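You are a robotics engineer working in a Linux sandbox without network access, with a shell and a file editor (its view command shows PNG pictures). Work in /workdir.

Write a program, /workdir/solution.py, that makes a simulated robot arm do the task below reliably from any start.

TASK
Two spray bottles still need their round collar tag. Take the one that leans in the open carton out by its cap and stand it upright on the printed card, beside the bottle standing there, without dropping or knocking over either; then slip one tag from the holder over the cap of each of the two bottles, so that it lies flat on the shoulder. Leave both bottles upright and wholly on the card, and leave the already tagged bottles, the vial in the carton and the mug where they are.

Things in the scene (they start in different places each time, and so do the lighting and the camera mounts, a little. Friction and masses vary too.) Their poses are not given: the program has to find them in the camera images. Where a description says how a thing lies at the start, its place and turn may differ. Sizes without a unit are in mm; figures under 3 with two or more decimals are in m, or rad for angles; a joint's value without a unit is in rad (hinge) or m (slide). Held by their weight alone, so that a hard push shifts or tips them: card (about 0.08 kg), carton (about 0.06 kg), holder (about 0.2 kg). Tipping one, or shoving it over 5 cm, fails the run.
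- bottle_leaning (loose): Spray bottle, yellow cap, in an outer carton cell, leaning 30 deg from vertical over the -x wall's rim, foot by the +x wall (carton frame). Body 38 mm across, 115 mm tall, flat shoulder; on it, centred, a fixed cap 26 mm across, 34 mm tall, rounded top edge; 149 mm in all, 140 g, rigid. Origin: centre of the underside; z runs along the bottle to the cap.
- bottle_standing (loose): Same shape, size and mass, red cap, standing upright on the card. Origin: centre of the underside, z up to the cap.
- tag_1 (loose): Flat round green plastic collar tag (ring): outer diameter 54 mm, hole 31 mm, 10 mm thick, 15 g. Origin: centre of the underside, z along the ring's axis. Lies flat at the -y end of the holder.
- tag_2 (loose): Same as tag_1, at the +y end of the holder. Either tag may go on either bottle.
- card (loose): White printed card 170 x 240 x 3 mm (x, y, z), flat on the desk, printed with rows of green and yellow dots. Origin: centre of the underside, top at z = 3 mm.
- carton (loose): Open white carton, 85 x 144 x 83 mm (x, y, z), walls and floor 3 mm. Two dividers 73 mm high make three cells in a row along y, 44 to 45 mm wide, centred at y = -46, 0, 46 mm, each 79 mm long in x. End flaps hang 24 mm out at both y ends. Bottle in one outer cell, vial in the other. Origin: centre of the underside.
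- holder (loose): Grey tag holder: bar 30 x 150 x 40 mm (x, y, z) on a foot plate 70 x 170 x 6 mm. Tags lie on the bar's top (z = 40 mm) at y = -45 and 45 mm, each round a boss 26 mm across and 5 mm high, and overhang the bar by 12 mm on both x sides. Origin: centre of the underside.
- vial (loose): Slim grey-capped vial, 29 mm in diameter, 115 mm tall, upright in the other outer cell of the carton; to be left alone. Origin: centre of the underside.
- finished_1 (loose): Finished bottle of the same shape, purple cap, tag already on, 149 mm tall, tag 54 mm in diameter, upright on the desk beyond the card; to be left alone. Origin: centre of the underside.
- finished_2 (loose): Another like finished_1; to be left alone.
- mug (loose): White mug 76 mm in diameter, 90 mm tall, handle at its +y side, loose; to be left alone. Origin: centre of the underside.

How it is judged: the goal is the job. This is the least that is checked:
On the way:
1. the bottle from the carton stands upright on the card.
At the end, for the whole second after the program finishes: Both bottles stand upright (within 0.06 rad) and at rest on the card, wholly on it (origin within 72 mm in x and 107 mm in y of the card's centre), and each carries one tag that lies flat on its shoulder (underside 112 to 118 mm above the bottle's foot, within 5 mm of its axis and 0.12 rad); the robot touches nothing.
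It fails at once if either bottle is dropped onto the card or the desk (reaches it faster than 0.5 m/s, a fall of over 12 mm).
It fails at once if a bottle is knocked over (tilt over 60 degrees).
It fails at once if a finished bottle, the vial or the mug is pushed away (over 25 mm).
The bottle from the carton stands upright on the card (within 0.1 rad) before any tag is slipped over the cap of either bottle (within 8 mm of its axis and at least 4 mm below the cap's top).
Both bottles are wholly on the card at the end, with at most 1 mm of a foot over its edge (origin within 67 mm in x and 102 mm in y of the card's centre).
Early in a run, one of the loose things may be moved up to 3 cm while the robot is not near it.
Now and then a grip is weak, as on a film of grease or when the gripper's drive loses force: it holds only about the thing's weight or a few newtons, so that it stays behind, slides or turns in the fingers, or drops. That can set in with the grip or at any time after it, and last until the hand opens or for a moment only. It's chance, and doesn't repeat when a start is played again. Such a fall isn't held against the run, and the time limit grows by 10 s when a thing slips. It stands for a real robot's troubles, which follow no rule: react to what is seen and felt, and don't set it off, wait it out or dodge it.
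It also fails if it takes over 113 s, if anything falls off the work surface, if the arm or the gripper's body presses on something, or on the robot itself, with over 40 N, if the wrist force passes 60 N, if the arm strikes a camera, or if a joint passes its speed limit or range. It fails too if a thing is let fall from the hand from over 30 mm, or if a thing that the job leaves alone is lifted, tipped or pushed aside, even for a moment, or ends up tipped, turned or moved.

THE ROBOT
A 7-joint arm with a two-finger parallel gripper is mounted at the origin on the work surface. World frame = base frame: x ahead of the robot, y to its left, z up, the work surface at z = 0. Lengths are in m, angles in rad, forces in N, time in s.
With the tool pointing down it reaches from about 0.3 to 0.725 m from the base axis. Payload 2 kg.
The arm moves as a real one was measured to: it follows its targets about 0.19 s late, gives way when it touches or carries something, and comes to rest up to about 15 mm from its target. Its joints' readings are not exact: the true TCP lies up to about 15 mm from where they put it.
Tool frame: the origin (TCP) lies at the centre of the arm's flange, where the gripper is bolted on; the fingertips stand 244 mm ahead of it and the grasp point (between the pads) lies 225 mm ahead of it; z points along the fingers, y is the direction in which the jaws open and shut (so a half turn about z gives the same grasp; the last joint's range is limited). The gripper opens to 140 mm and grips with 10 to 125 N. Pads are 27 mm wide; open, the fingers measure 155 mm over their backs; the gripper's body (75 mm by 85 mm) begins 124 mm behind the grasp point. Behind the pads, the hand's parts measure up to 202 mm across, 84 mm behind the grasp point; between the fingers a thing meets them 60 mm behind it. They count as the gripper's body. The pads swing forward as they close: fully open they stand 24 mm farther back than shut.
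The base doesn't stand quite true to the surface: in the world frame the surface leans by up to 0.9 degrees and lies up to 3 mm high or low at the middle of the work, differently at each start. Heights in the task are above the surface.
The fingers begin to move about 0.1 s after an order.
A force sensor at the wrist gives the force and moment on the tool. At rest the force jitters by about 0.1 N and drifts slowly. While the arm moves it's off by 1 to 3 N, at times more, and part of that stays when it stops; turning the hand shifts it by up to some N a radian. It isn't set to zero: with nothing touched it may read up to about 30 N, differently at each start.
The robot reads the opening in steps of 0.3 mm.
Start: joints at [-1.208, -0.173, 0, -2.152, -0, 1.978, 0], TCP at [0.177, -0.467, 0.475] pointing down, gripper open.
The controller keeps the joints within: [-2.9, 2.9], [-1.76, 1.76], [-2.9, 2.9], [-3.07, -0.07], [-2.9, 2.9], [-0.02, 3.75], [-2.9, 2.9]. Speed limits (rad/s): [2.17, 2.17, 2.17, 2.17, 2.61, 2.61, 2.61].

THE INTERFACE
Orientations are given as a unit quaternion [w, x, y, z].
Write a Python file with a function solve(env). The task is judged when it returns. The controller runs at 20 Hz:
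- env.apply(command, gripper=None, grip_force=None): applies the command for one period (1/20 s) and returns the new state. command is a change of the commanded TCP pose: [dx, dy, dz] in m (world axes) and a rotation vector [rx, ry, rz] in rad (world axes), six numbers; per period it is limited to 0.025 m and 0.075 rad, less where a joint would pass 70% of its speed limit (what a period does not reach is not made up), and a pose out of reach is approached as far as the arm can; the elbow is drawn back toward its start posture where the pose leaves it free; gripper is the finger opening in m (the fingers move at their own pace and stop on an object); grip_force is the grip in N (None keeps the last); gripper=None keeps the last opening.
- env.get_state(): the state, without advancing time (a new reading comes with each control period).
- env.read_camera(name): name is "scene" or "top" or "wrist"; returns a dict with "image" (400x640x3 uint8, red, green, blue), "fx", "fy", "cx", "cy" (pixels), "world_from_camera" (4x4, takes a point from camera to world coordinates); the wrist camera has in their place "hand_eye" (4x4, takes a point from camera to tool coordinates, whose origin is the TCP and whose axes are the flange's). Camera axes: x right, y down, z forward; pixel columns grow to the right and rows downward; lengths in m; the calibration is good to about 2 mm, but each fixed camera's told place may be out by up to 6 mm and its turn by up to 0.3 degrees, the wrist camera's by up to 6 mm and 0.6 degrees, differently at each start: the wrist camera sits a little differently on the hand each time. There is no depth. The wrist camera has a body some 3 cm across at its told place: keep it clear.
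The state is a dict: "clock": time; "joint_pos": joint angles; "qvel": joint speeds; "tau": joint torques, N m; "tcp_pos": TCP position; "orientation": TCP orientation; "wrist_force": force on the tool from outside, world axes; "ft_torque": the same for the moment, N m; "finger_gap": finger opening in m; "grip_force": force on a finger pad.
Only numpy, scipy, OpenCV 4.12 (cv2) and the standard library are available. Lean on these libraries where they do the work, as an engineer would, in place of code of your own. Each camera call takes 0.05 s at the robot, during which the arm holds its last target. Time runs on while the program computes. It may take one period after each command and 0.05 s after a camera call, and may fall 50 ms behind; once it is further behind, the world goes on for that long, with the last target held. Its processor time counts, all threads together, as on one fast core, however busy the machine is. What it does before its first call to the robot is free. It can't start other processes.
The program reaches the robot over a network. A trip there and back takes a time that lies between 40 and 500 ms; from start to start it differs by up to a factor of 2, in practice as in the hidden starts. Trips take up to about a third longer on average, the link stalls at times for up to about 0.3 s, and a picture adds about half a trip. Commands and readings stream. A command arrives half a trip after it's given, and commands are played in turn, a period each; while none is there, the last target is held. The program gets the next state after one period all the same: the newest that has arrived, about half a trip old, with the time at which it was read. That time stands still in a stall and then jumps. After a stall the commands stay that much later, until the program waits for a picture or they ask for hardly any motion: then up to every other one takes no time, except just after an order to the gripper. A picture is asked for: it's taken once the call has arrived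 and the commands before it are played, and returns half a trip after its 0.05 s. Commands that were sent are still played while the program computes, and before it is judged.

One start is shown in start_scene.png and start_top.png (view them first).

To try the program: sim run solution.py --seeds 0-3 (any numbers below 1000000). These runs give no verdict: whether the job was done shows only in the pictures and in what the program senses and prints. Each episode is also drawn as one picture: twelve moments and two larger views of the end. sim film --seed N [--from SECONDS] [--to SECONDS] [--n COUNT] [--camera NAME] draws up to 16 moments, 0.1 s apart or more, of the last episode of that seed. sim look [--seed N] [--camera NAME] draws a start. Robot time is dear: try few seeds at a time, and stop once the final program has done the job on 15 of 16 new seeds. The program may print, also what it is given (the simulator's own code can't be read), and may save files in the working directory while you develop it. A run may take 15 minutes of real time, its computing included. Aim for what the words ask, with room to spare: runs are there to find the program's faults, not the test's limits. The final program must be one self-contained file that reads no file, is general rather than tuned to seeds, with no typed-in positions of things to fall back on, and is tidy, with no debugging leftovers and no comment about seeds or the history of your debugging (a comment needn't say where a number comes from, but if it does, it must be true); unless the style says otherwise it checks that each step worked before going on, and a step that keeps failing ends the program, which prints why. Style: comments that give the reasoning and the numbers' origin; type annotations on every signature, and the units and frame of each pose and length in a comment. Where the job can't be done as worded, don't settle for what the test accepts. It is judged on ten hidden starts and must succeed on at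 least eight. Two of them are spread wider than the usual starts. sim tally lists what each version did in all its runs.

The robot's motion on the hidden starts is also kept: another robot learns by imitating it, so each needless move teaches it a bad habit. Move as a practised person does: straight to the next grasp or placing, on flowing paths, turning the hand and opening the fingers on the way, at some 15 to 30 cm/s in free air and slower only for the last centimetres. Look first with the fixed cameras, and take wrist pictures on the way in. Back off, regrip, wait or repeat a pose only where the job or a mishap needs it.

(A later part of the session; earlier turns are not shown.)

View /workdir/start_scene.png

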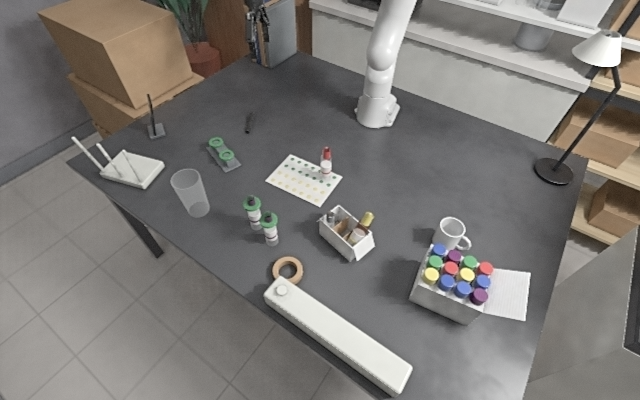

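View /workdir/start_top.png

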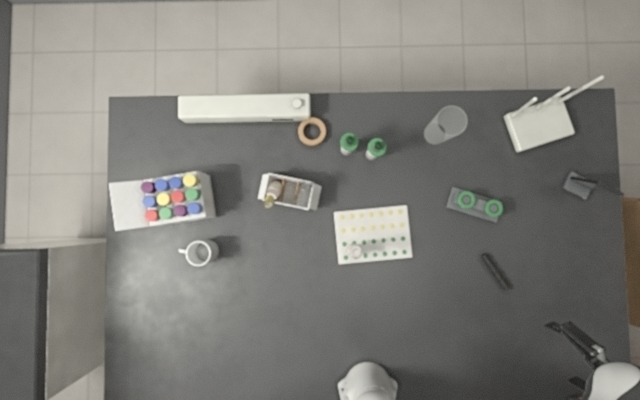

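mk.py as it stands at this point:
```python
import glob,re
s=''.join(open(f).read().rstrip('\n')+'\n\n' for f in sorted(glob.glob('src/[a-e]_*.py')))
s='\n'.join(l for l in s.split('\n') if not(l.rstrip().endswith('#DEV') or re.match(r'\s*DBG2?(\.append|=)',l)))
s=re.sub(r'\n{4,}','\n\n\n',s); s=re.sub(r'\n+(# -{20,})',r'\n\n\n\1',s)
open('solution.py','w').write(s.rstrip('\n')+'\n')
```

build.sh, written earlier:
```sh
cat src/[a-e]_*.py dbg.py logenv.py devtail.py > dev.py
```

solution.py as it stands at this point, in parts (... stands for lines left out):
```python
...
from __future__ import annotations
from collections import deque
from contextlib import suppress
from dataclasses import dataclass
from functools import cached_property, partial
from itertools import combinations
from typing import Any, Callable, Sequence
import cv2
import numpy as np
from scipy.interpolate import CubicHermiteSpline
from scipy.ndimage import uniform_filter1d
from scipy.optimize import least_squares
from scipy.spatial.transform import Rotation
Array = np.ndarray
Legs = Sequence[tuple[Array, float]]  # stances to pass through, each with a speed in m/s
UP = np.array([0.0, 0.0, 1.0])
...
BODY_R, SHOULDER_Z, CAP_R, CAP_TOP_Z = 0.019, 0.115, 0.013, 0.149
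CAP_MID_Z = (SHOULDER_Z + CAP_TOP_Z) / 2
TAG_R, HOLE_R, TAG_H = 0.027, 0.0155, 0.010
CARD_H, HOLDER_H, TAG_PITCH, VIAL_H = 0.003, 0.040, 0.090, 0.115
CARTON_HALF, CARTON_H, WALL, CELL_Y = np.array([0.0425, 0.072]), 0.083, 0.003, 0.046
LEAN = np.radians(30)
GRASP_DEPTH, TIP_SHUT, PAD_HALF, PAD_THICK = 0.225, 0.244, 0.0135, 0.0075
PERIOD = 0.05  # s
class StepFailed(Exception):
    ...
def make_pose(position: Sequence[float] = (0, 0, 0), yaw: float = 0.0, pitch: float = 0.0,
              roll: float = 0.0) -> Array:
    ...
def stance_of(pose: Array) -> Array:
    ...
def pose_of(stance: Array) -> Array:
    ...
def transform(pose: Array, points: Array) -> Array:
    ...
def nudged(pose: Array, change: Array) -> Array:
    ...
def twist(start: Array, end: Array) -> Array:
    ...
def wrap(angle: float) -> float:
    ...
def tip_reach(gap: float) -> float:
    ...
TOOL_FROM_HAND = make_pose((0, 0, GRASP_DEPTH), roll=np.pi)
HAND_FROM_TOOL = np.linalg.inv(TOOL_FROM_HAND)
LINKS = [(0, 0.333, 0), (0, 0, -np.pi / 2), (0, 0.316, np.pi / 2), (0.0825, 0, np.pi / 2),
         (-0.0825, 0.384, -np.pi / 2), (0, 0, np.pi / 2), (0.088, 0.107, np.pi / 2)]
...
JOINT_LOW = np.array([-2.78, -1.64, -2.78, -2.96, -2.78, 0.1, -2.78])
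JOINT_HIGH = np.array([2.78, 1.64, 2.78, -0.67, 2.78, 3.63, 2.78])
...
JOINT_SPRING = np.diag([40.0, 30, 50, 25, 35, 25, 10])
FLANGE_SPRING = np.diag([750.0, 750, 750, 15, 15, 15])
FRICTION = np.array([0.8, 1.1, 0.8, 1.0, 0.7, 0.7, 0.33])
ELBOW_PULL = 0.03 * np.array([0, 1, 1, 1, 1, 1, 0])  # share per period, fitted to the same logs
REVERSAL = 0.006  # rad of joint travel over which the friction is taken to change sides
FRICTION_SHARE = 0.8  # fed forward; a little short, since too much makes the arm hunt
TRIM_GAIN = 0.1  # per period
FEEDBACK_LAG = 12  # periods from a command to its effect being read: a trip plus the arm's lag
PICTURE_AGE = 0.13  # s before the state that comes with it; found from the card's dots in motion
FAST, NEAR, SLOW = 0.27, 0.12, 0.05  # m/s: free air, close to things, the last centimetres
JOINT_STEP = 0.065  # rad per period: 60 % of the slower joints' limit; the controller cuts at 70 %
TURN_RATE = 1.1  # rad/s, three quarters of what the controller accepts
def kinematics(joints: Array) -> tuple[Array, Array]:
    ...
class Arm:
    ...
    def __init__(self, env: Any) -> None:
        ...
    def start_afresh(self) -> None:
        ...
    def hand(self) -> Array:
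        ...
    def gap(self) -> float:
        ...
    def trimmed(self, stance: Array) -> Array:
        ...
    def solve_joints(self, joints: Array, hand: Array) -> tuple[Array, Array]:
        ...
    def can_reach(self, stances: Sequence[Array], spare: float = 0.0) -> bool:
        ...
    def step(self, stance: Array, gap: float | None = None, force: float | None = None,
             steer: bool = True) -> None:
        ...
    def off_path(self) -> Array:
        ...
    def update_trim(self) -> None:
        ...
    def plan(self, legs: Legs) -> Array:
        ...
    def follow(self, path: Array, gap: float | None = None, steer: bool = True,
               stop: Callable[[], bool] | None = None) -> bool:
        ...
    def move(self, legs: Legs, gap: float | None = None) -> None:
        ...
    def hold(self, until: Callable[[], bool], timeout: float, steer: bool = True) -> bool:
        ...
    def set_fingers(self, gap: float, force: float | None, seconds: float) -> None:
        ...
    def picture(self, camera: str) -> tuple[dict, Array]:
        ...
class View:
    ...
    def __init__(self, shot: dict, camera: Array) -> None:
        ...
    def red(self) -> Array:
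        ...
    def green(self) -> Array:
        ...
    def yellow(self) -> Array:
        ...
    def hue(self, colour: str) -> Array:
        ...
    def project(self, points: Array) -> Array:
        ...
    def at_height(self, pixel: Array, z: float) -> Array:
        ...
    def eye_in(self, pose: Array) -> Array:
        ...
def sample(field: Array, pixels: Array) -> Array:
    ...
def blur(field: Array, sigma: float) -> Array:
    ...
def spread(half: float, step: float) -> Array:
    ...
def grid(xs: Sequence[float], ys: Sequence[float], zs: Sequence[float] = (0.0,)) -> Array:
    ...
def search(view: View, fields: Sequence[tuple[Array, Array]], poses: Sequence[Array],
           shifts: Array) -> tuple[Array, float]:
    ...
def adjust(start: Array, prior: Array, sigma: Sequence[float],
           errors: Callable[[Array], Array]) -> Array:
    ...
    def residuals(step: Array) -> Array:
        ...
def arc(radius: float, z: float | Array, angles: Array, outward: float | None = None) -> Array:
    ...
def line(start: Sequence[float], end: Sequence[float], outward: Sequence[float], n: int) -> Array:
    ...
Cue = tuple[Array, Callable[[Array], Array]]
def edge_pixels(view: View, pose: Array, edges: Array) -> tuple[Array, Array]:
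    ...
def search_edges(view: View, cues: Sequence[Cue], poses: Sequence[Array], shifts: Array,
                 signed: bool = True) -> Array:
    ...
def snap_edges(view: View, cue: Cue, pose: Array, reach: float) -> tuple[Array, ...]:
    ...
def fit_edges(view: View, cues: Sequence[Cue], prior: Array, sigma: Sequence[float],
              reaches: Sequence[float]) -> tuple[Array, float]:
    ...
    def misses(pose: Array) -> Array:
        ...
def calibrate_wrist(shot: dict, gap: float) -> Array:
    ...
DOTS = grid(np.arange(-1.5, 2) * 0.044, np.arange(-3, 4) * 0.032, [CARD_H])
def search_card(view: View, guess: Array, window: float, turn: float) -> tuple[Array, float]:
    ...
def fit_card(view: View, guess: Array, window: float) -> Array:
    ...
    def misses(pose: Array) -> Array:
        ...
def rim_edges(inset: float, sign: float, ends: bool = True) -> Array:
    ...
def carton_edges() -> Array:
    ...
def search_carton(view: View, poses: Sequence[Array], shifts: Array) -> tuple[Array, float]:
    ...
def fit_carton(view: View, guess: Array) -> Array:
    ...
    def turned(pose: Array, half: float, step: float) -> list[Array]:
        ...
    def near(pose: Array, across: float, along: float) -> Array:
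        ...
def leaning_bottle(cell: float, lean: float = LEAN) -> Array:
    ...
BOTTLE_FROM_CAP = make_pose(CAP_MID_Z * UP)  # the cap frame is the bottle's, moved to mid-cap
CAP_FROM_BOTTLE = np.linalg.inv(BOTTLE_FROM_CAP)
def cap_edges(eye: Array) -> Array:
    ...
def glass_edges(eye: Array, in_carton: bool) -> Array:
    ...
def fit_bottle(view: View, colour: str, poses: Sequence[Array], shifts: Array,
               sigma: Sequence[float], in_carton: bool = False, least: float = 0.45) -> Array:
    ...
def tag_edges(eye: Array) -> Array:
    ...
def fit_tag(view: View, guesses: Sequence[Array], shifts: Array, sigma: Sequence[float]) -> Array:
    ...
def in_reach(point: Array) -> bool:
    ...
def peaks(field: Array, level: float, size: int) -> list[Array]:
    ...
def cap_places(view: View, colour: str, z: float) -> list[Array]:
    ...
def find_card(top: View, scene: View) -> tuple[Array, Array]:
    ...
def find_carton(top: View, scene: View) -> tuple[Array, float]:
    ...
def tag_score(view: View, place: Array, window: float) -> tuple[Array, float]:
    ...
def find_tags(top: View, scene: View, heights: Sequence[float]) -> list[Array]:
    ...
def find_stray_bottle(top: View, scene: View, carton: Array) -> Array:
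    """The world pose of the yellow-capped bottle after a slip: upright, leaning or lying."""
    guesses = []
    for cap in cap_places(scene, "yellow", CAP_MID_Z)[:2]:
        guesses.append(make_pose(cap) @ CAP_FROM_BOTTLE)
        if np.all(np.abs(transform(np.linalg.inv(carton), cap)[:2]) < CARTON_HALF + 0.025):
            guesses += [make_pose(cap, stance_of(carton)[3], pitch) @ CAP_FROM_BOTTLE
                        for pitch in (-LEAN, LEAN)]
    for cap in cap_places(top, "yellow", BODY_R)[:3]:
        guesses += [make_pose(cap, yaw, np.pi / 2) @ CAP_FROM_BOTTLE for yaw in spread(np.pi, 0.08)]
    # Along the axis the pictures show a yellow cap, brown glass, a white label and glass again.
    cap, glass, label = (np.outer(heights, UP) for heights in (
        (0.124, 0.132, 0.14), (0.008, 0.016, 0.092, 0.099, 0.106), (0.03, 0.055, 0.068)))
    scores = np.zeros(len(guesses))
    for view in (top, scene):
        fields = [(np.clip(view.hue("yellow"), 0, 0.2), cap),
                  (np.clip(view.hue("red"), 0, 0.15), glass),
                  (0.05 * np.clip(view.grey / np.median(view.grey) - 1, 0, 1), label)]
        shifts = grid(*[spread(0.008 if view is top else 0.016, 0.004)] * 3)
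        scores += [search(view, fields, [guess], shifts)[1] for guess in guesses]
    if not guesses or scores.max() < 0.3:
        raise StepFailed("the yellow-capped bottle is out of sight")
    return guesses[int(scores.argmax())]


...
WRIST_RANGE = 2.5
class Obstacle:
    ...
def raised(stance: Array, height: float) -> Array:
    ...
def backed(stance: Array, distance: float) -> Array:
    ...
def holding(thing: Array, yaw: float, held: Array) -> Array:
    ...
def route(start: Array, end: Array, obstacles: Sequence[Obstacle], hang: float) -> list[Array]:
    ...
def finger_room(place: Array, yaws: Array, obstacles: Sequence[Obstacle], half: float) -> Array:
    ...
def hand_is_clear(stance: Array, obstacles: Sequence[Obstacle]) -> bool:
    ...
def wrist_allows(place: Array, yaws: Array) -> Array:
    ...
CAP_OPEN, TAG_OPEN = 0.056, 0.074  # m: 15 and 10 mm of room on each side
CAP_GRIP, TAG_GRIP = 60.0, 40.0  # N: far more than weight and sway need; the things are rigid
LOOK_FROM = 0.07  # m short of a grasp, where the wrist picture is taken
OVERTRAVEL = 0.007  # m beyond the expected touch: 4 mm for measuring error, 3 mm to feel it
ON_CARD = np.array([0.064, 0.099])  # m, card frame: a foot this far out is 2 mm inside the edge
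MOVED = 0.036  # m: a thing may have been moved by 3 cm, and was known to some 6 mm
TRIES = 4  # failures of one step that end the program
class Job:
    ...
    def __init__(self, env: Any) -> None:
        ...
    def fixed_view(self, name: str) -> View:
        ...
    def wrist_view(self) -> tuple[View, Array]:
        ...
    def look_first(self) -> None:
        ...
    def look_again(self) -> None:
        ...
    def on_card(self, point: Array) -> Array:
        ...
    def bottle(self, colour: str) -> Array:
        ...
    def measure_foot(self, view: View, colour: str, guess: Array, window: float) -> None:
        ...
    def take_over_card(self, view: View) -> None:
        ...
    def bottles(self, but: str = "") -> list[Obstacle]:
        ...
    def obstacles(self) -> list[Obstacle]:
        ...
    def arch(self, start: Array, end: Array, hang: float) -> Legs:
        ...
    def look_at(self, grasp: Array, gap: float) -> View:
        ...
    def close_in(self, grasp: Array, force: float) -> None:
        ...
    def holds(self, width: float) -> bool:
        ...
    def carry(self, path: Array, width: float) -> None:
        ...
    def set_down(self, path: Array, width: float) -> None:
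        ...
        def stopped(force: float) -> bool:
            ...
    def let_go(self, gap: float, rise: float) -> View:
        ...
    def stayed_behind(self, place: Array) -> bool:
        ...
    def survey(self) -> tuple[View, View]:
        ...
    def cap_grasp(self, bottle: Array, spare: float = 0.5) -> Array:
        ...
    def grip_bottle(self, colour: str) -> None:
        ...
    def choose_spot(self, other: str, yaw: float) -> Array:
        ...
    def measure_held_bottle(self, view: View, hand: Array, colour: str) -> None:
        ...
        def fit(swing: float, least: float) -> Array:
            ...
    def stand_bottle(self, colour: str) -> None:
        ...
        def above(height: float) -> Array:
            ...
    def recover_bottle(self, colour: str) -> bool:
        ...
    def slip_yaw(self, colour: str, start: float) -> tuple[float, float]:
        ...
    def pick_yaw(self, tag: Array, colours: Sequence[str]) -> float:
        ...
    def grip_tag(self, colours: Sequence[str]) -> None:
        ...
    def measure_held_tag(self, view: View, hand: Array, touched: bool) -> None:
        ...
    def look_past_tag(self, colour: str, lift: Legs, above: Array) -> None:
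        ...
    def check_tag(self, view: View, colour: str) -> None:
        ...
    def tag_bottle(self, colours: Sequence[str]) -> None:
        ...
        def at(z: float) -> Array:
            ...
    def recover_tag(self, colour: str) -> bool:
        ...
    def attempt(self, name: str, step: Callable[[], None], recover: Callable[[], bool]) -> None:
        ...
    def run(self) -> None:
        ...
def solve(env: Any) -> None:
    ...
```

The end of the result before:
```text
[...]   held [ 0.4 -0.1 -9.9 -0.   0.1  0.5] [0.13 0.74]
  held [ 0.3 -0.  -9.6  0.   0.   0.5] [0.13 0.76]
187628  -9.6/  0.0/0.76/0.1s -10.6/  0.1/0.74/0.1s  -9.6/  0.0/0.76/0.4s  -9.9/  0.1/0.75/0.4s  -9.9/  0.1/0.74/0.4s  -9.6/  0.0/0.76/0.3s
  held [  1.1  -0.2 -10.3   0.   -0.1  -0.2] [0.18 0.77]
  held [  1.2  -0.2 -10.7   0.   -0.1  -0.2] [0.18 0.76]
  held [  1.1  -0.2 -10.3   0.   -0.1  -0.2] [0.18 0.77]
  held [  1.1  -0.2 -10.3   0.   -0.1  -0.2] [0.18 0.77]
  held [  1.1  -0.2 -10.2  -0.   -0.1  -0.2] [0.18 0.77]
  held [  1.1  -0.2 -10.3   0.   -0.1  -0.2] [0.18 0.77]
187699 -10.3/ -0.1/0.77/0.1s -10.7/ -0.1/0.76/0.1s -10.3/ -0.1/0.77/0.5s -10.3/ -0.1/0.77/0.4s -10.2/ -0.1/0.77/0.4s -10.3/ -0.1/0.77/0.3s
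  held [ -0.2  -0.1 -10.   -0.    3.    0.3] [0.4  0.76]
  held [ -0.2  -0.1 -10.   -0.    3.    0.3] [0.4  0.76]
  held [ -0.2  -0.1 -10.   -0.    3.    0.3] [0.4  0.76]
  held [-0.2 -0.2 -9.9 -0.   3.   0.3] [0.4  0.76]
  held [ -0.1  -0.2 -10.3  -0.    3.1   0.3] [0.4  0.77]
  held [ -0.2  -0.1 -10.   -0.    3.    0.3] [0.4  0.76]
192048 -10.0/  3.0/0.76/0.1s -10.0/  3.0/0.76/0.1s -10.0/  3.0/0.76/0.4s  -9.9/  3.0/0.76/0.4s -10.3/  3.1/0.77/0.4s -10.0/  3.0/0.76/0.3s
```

```bash
cd /workdir; mkdir -p old13; mv data/r_* old13/; (cat dev.py; cat <<'E'
_sb=Job.stand_bottle
def sb(self,c):
    _sb(self,c); self.feet['red']=self.feet['red']+[.006,.005,0]; self.feet['yellow']=self.feet['yellow']+[-.02,.018,0]
Job.stand_bottle=sb
E
) > dev_b.py; sed 's/^FAULT=None/FAULT=[(1,48,0.045,6)]/' dev.py > dev_f.py; sim run dev_b.py --seeds 112 2>&1| grep -v drawn | cut -c1-170; sim run dev_f.py --seeds 10,113 2>&1| grep -v drawn | cut -c1-170
```

```text
seed 112: ran (51.63 s, 0.98 s of it while the program computed)
  peaks (forces smoothed over 0.04 s; joint_speed as a share of its limit): {'wrist_N': 14.06, 'joint_speed': 0.39}
  printed:
      cap [616.7 344.5  -0.8  -4.3  -1.1  -0.1] [-43.4 -46.4 126.8  -0.  -30.2   0.6] [0.14 0.74]
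      grasp 7.55 [-0.51 -2.13 -1.61]
      held [ 1.1 -0.2 -7.7  0.  -0.2 -0.5] [0.25 0.73]
      foot red [ -4.21 -19.89   3.  ] [ -7.12 -21.65   3.  ] [557.2  25.9  -1.1  -6.6  -1.6  -1. ] [0.56 0.7 ]
      set down 12.9833 [-0.69  0.21 -2.65] 2.0
      foot yellow [ 0.47 69.24  3.  ] [ 0. 70.  3.] [557.3  25.9   0.3  -6.6  -1.6  -0.9] [0.17 0.87]
      tag [ 461.5 -164.6   38.9   -6.6   -1.3    0.1] [ 474.46 -159.15   38.88] 111.56240420141134 [0.23 0.72]
      grasp 20.5333 [ 0.02  0.07 -0.  ]
      held [ 1.8  0.2 -6.8 -0.   0.1 -0.3] [0.22 0.9 ] [557.6  27.   -1.4  -6.7  -1.9  -0.9] 111.53632747341568 [ 0.21 -0.41 -1.39 -0.01 -0.   -0.  ]
      aligned 24.2167 0.21 [ 0.73  0.15 12.42]
    Tagging the yellow-capped bottle: it met something on the way down; trying again.
      foot yellow [ 1.51 68.68  3.  ] [-19.53  87.24   3.  ] [553.7  24.9   3.   -6.6  -2.   -0.8] [0.12 0.8 ]
      held [ 1.4  0.3 -6.1 -0.   0.1 -0. ] [0.23 0.74] [558.1  26.5  -0.7  -6.6  -1.8  -1. ] 111.50171579021516 [ 5.02  2.18 -4.54  0.01  0.    0.  ]
      aligned 29.7667 0.57 [-1.36  0.5   5.27]
      set down 31.8333 [0.17 0.24 1.26] 1.6
      seated [-0.8 -0.   1.5  0.1  1.9  5.1] 33.4333 [0.19 0.81]
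      tag [ 493.3 -249.8   38.8   -6.5   -1.5   -0.2] [ 506.86 -241.14   38.88] 111.56240420141134 [0.23 0.78]
      grasp 37.2667 [-0.45  0.43 -0.02]
      held [ 0.6  0.3 -6.   0.   0.1  0.2] [0.21 0.57] [556.6  25.3  -2.1  -6.7  -1.9  -1.1] 111.52149374321581 [ 0.01 -0.89 -3.03  0.01  0.    0.  ]
      aligned 41.0833 0.25 [ 0.74  0.36 10.45]
    Tagging the red-capped bottle: it met something on the way down; trying again.
      foot red [ -5.74 -19.62   3.  ] [  1.79 -14.89   3.  ] [560.7  26.2  -3.   -6.7  -1.5  -0.9] [0.16 0.61]
      held [ 0.9  0.3 -6.4  0.   0.1  0.1] [0.21 0.72] [555.8  25.   -1.4  -6.5  -1.6  -0.9] 111.48755397522577 [-5.13 -1.38  1.93 -0.   -0.   -0.  ]
      aligned 46.5833 0.35 [ 1.08 -0.16  6.05]
      set down 48.45 [-0.04  0.47 -1.48] 9.3
      seated [ 3.  -0.2 -1.6  0.1  1.   6.6] 50.0833 [0.18 0.81]
    Both bottles stand on the card, each with a tag flat on its shoulder.
    LOG data/r_1799222522859.pkl
1 run
seed 10: ran (20.27 s, 1.18 s of it while the program computed)
  peaks (forces smoothed over 0.04 s; joint_speed as a share of its limit): {'wrist_N': 2.94, 'joint_speed': 0.5}
  printed:
      cap [ 511.  -268.2   -1.8   12.4    0.8   -0.7] [-43.2 -45.6 127.2   0.  -30.2  -0.1] [0.17 0.67]
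      grasp 5.5167 [-1.76  1.99 -0.76]
      >>> fault 8.4333
    Standing the bottle: it slipped out of the fingers; trying again.
      found [301.6 172.   19.   77.9  90.    0. ] ('stray', array([0.76, 0.76, 0.76, 0.74]))
    Standing the bottle: the yellow-capped bottle is not where it should be; trying again.
      found [601.8 -85.8  19.   13.8  90.    0. ] ('stray', array([0.34, 0.34, 0.33, 0.33]))
    Standing the bottle: the bottle is out of reach; trying again.
      found [601.8 -85.8  19.   13.8  90.    0. ] ('stray', array([0.34, 0.34, 0.33, 0.33]))
    Stopped: Standing the bottle failed 4 times; the bottle is out of reach.
    LOG data/r_1799222572124.pkl
seed 113: ran (71.33 s, 1.52 s of it while the program computed)
  peaks (forces smoothed over 0.04 s; joint_speed as a share of its limit): {'wrist_N': 19.76, 'joint_speed': 0.51}
  printed:
      cap [ 565.1 -262.7    4.8  -25.2   -0.7    0.6] [-43.6  46.  127.1   0.  -30.    0.3] [0.19 0.7 ]
      grasp 5.85 [-1.61 -0.05 -0.86]
      >>> fault 8.8083
    Standing the bottle: the yellow-capped bottle is not where it should be; trying again.
      found [ 358.4  -59.8   19.  -132.9   90.     0. ] ('stray', array([0.72, 0.72, 0.71, 0.69]))
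      stray [ 358.4  -59.8   19.  -132.9   90.     0. ] [ 351.9  -65.3   19.5 -140.4   88.3    0. ] [0.3  0.98]
      grasp 19.5333 [ 1.7  -0.84  0.07]
      held [ 14.7   0.1  -4.8  -0.  -79.8  -0.1] [0.34 0.47]
      set down 25.625 [ 2.17 -1.05  2.06] 3.3
    Standing the bottle: only 2 of the card's dots are in sight; trying again.
      found [507.6 -81.9 132.    0.    0.    0. ] ('stray', array([0.46]))
      foot yellow [ 33.14 -49.97   3.  ] [ 34.05 -53.5    3.  ] [486.1 -38.9   3.6   1.1  -0.1  -0.5] [0.1  0.85]
      stray [507.6 -81.9 132.    0.    0.    0. ] [517.9 -87.3 139.4   0.   -0.1  -0.6] [0.11 0.78]
      grasp 35.2 [ 0.11 -0.46 -0.  ]
    Standing the bottle: it slipped out of the fingers; trying again.
      stray [507.6 -81.9 132.    0.    0.    0. ] [517.8 -87.3 139.2   0.   -0.2  -0.6] [0.09 0.81]
      grasp 39.3417 [ 1.15 -1.38 -0.01]
      held [  2.8  -0.2 -12.8  -0.    0.9   0.2] [0.16 0.73]
      foot red [-28.93 -16.25   3.  ] [-26.41 -16.3    3.  ] [484.2 -38.6   0.6   1.2  -0.   -0.7] [0.31 0.79]
      set down 43.4833 [-0.1   0.98 -1.8 ] 24.7
      foot yellow [ 46.22 -70.92   3.  ] [ 45. -70.   3.] [484.5 -39.    4.4   1.2  -0.4  -0.9] [0.13 0.82]
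      tag [508.9 365.1  47.5   1.2  -0.6  -0.3] [500.78 363.43  36.92] 86.7949161926053 [0.22 0.75]
      grasp 49.275 [ 0.82 -1.55  0.03]
      held [  0.8   0.2 -10.3  -0.   -0.    0.6] [0.24 0.82] [485.  -38.7  -0.3   1.   -0.1  -0.3] 29.492478218543788 [ 0.51 -1.97 -1.79  0.    0.    0.  ]
      aligned 53.8583 0.21 [ 1.06 -0.74 12.62]
      set down 55.5083 [0.39 0.58 1.49] 9.4
      seated [ 1.3 -1.2 -1.1 -0.1 -3.6  1.9] 57.1833 [0.21 0.9 ]
      tag [485.2 452.4  47.5   1.2  -0.4   0.3] [475.38 450.44  36.92] 86.7949161926053 [0.22 0.75]
      grasp 61.725 [ 1.78 -2.77  0.03]
      held [  0.4  -0.1 -11.2   0.    0.3   0.3] [0.21 0.82] [484.  -38.9   1.5   1.2  -0.1  -0.6] 86.79248081285384 [-0.41 -0.59  1.98  0.    0.    0.  ]
      aligned 66.1167 0.51 [ 1.02 -1.15  1.  ]
      set down 68.125 [ 0.01  0.41 -1.42] 13.5
      seated [ 0.9 -2.5 -0.8 -0.  -0.7  3.3] 69.7667 [0.17 0.97]
    Both bottles stand on the card, each with a tag flat on its shoulder.
    LOG data/r_1799222696313.pkl
    WEAK 8 [(36.17, 4.3, 25.6), (36.21, 4.2, 25.6), (36.25, 4.1, 25.6), (36.32, 3.6, 25.6), (36.35, 3.1, 25.6), (36.42, 1.7, 25.6), (36.46, 0.0, 21.2), (36.51, 0.0, 2.5)]
2 run
```

```bash
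cd /workdir; sim film --seed 10 --from 8 --to 20 --n 12 --camera top
```

```text
picture: /workdir/pics/part_2_10.png
```

View /workdir/pics/part_2_10.png

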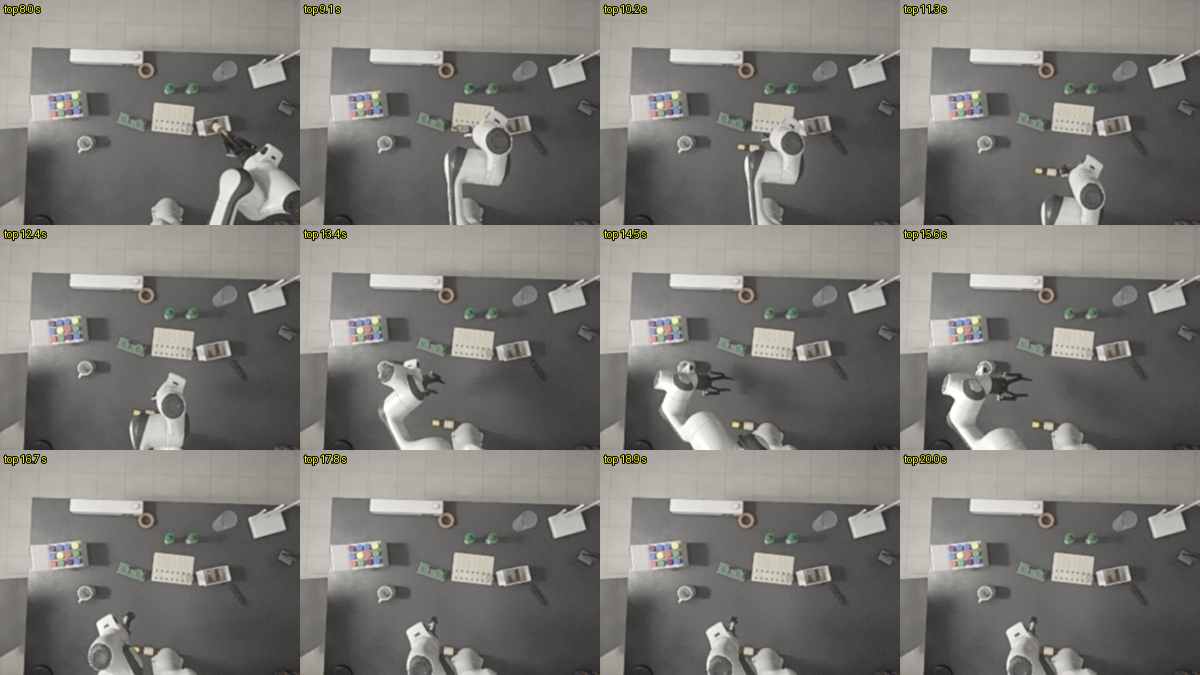

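```bash
cd /workdir; sed -i 's/scores.max() < 0.3:/scores.max() < 0.38:  # the real bottle scores 0.45 or more/' src/d_survey.py; sh build.sh; python mk.py; awk 'length>100{print FNR": "length}' solution.py; grep -n "DBG\|DEV\|seed" solution.py; sim run solution.py --seeds 200-203 2>&1 | cut -c1-200
```

```text
seed 200: ran (36.6 s, 0.59 s of it while the program computed)
  peaks (forces smoothed over 0.04 s; joint_speed as a share of its limit): {'wrist_N': 8.43, 'joint_speed': 0.47}
  printed:
    Both bottles stand on the card, each with a tag flat on its shoulder.
seed 201: ran (39.08 s, 0.31 s of it while the program computed)
  peaks (forces smoothed over 0.04 s; joint_speed as a share of its limit): {'wrist_N': 6.61, 'joint_speed': 0.53}
  printed:
    Both bottles stand on the card, each with a tag flat on its shoulder.
seed 202: ran (38.31 s, 0.45 s of it while the program computed)
  peaks (forces smoothed over 0.04 s; joint_speed as a share of its limit): {'wrist_N': 8.23, 'joint_speed': 0.48}
  printed:
    Both bottles stand on the card, each with a tag flat on its shoulder.
seed 203: ran (37.48 s, 0.44 s of it while the program computed)
  peaks (forces smoothed over 0.04 s; joint_speed as a share of its limit): {'wrist_N': 8.17, 'joint_speed': 0.44}
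  printed:
    Both bottles stand on the card, each with a tag flat on its shoulder.
seed 200 drawn, picture: /workdir/pics/film_63_200.png
seed 201 drawn, picture: /workdir/pics/film_63_201.png
seed 202 drawn, picture: /workdir/pics/film_63_202.png
seed 203 drawn, picture: /workdir/pics/film_63_203.png
4 run
```

View /workdir/pics/film_63_200.png

```bash
cd /workdir; sim run solution.py --seeds 204-209 2>&1 | cut -c1-200; sim tally | tail -2
```

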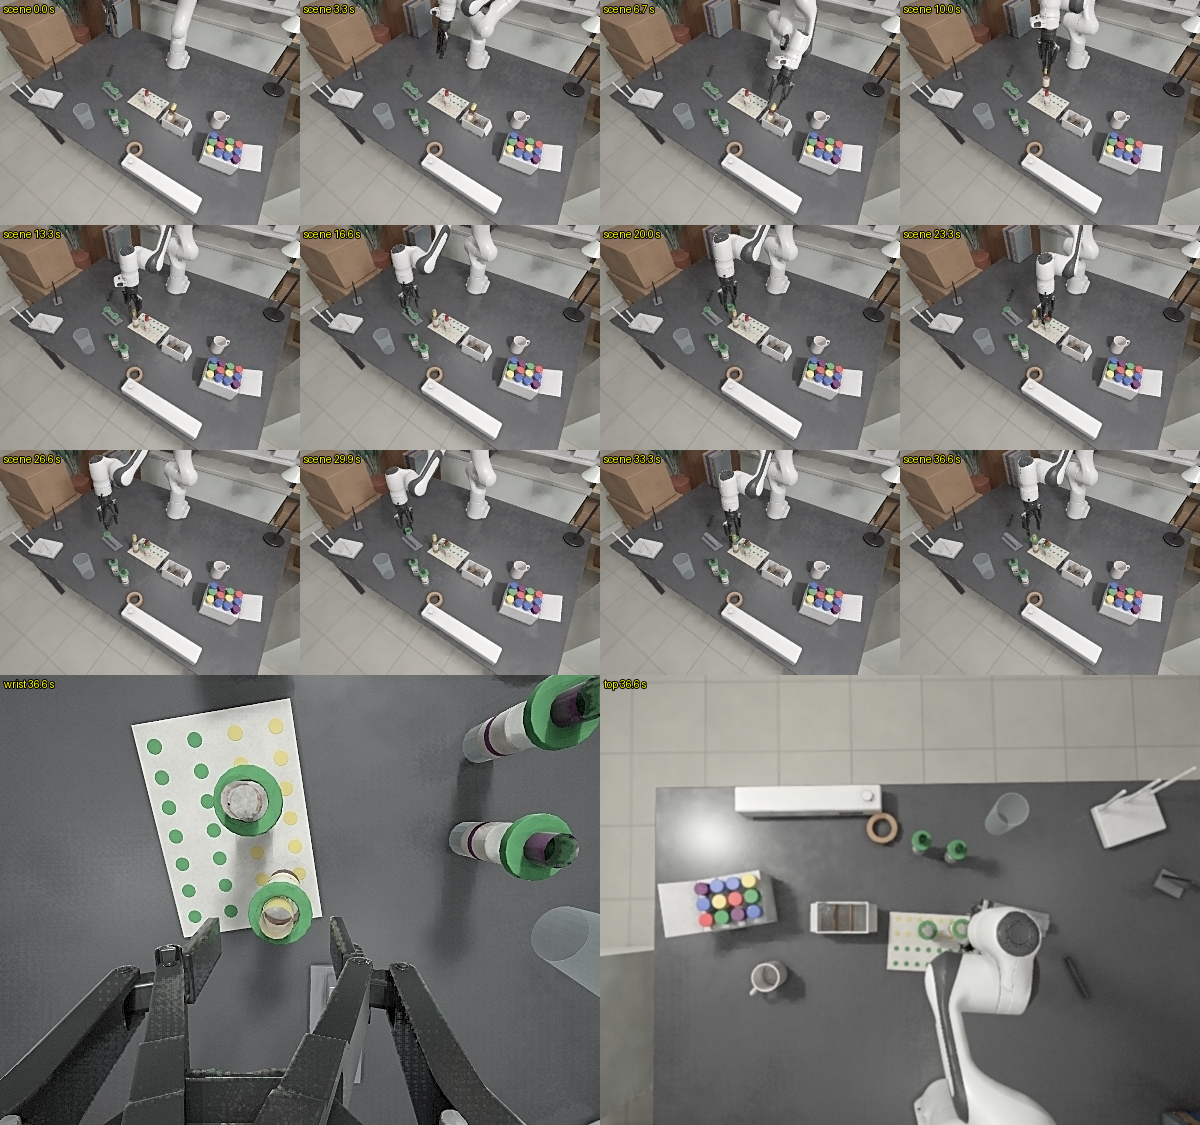

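```text
seed 204: ran (54.84 s, 0.78 s of it while the program computed)
  peaks (forces smoothed over 0.04 s; joint_speed as a share of its limit): {'wrist_N': 13.62, 'joint_speed': 0.4}
  printed:
    Tagging the red-capped bottle: it met something on the way down; trying again.
    Tagging the red-capped bottle: it met something on the way down; trying again.
    Both bottles stand on the card, each with a tag flat on its shoulder.
seed 205: ran (36.37 s, 0.5 s of it while the program computed)
  peaks (forces smoothed over 0.04 s; joint_speed as a share of its limit): {'wrist_N': 6.18, 'joint_speed': 0.47}
  printed:
    Both bottles stand on the card, each with a tag flat on its shoulder.
seed 206: ran (42.95 s, 0.57 s of it while the program computed)
  peaks (forces smoothed over 0.04 s; joint_speed as a share of its limit): {'wrist_N': 7.79, 'joint_speed': 0.48}
  printed:
    Tagging the yellow-capped bottle: it slipped out of the fingers; trying again.
    Both bottles stand on the card, each with a tag flat on its shoulder.
seed 207: ran (35.03 s, 0.81 s of it while the program computed)
  peaks (forces smoothed over 0.04 s; joint_speed as a share of its limit): {'wrist_N': 5.84, 'joint_speed': 0.44}
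  printed:
    Both bottles stand on the card, each with a tag flat on its shoulder.
seed 208: ran (37.61 s, 0.56 s of it while the program computed)
  peaks (forces smoothed over 0.04 s; joint_speed as a share of its limit): {'wrist_N': 5.75, 'joint_speed': 0.43}
  printed:
    Both bottles stand on the card, each with a tag flat on its shoulder.
seed 209: ran (35.52 s, 0.49 s of it while the program computed)
  peaks (forces smoothed over 0.04 s; joint_speed as a share of its limit): {'wrist_N': 6.99, 'joint_speed': 0.46}
  printed:
    Both bottles stand on the card, each with a tag flat on its shoulder.
seed 204 drawn, picture: /workdir/pics/film_69_204.png
seed 205 drawn, picture: /workdir/pics/film_69_205.png
seed 206 drawn, picture: /workdir/pics/film_69_206.png
seed 207 drawn, picture: /workdir/pics/film_69_207.png
seed 208 drawn, picture: /workdir/pics/film_69_208.png
seed 209 drawn, picture: /workdir/pics/film_69_209.png
6 run
version 15, dev_f.py: 2 runs, on seeds 10,113; peak wrist force 20 N, highest fall 123 mm, largest shift of a thing to be left alone 1 mm
version 16, solution.py as it stands: 10 runs, on seeds 200-209; peak wrist force 14 N, highest fall 0 mm, largest shift of a thing to be left alone 2 mm
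```

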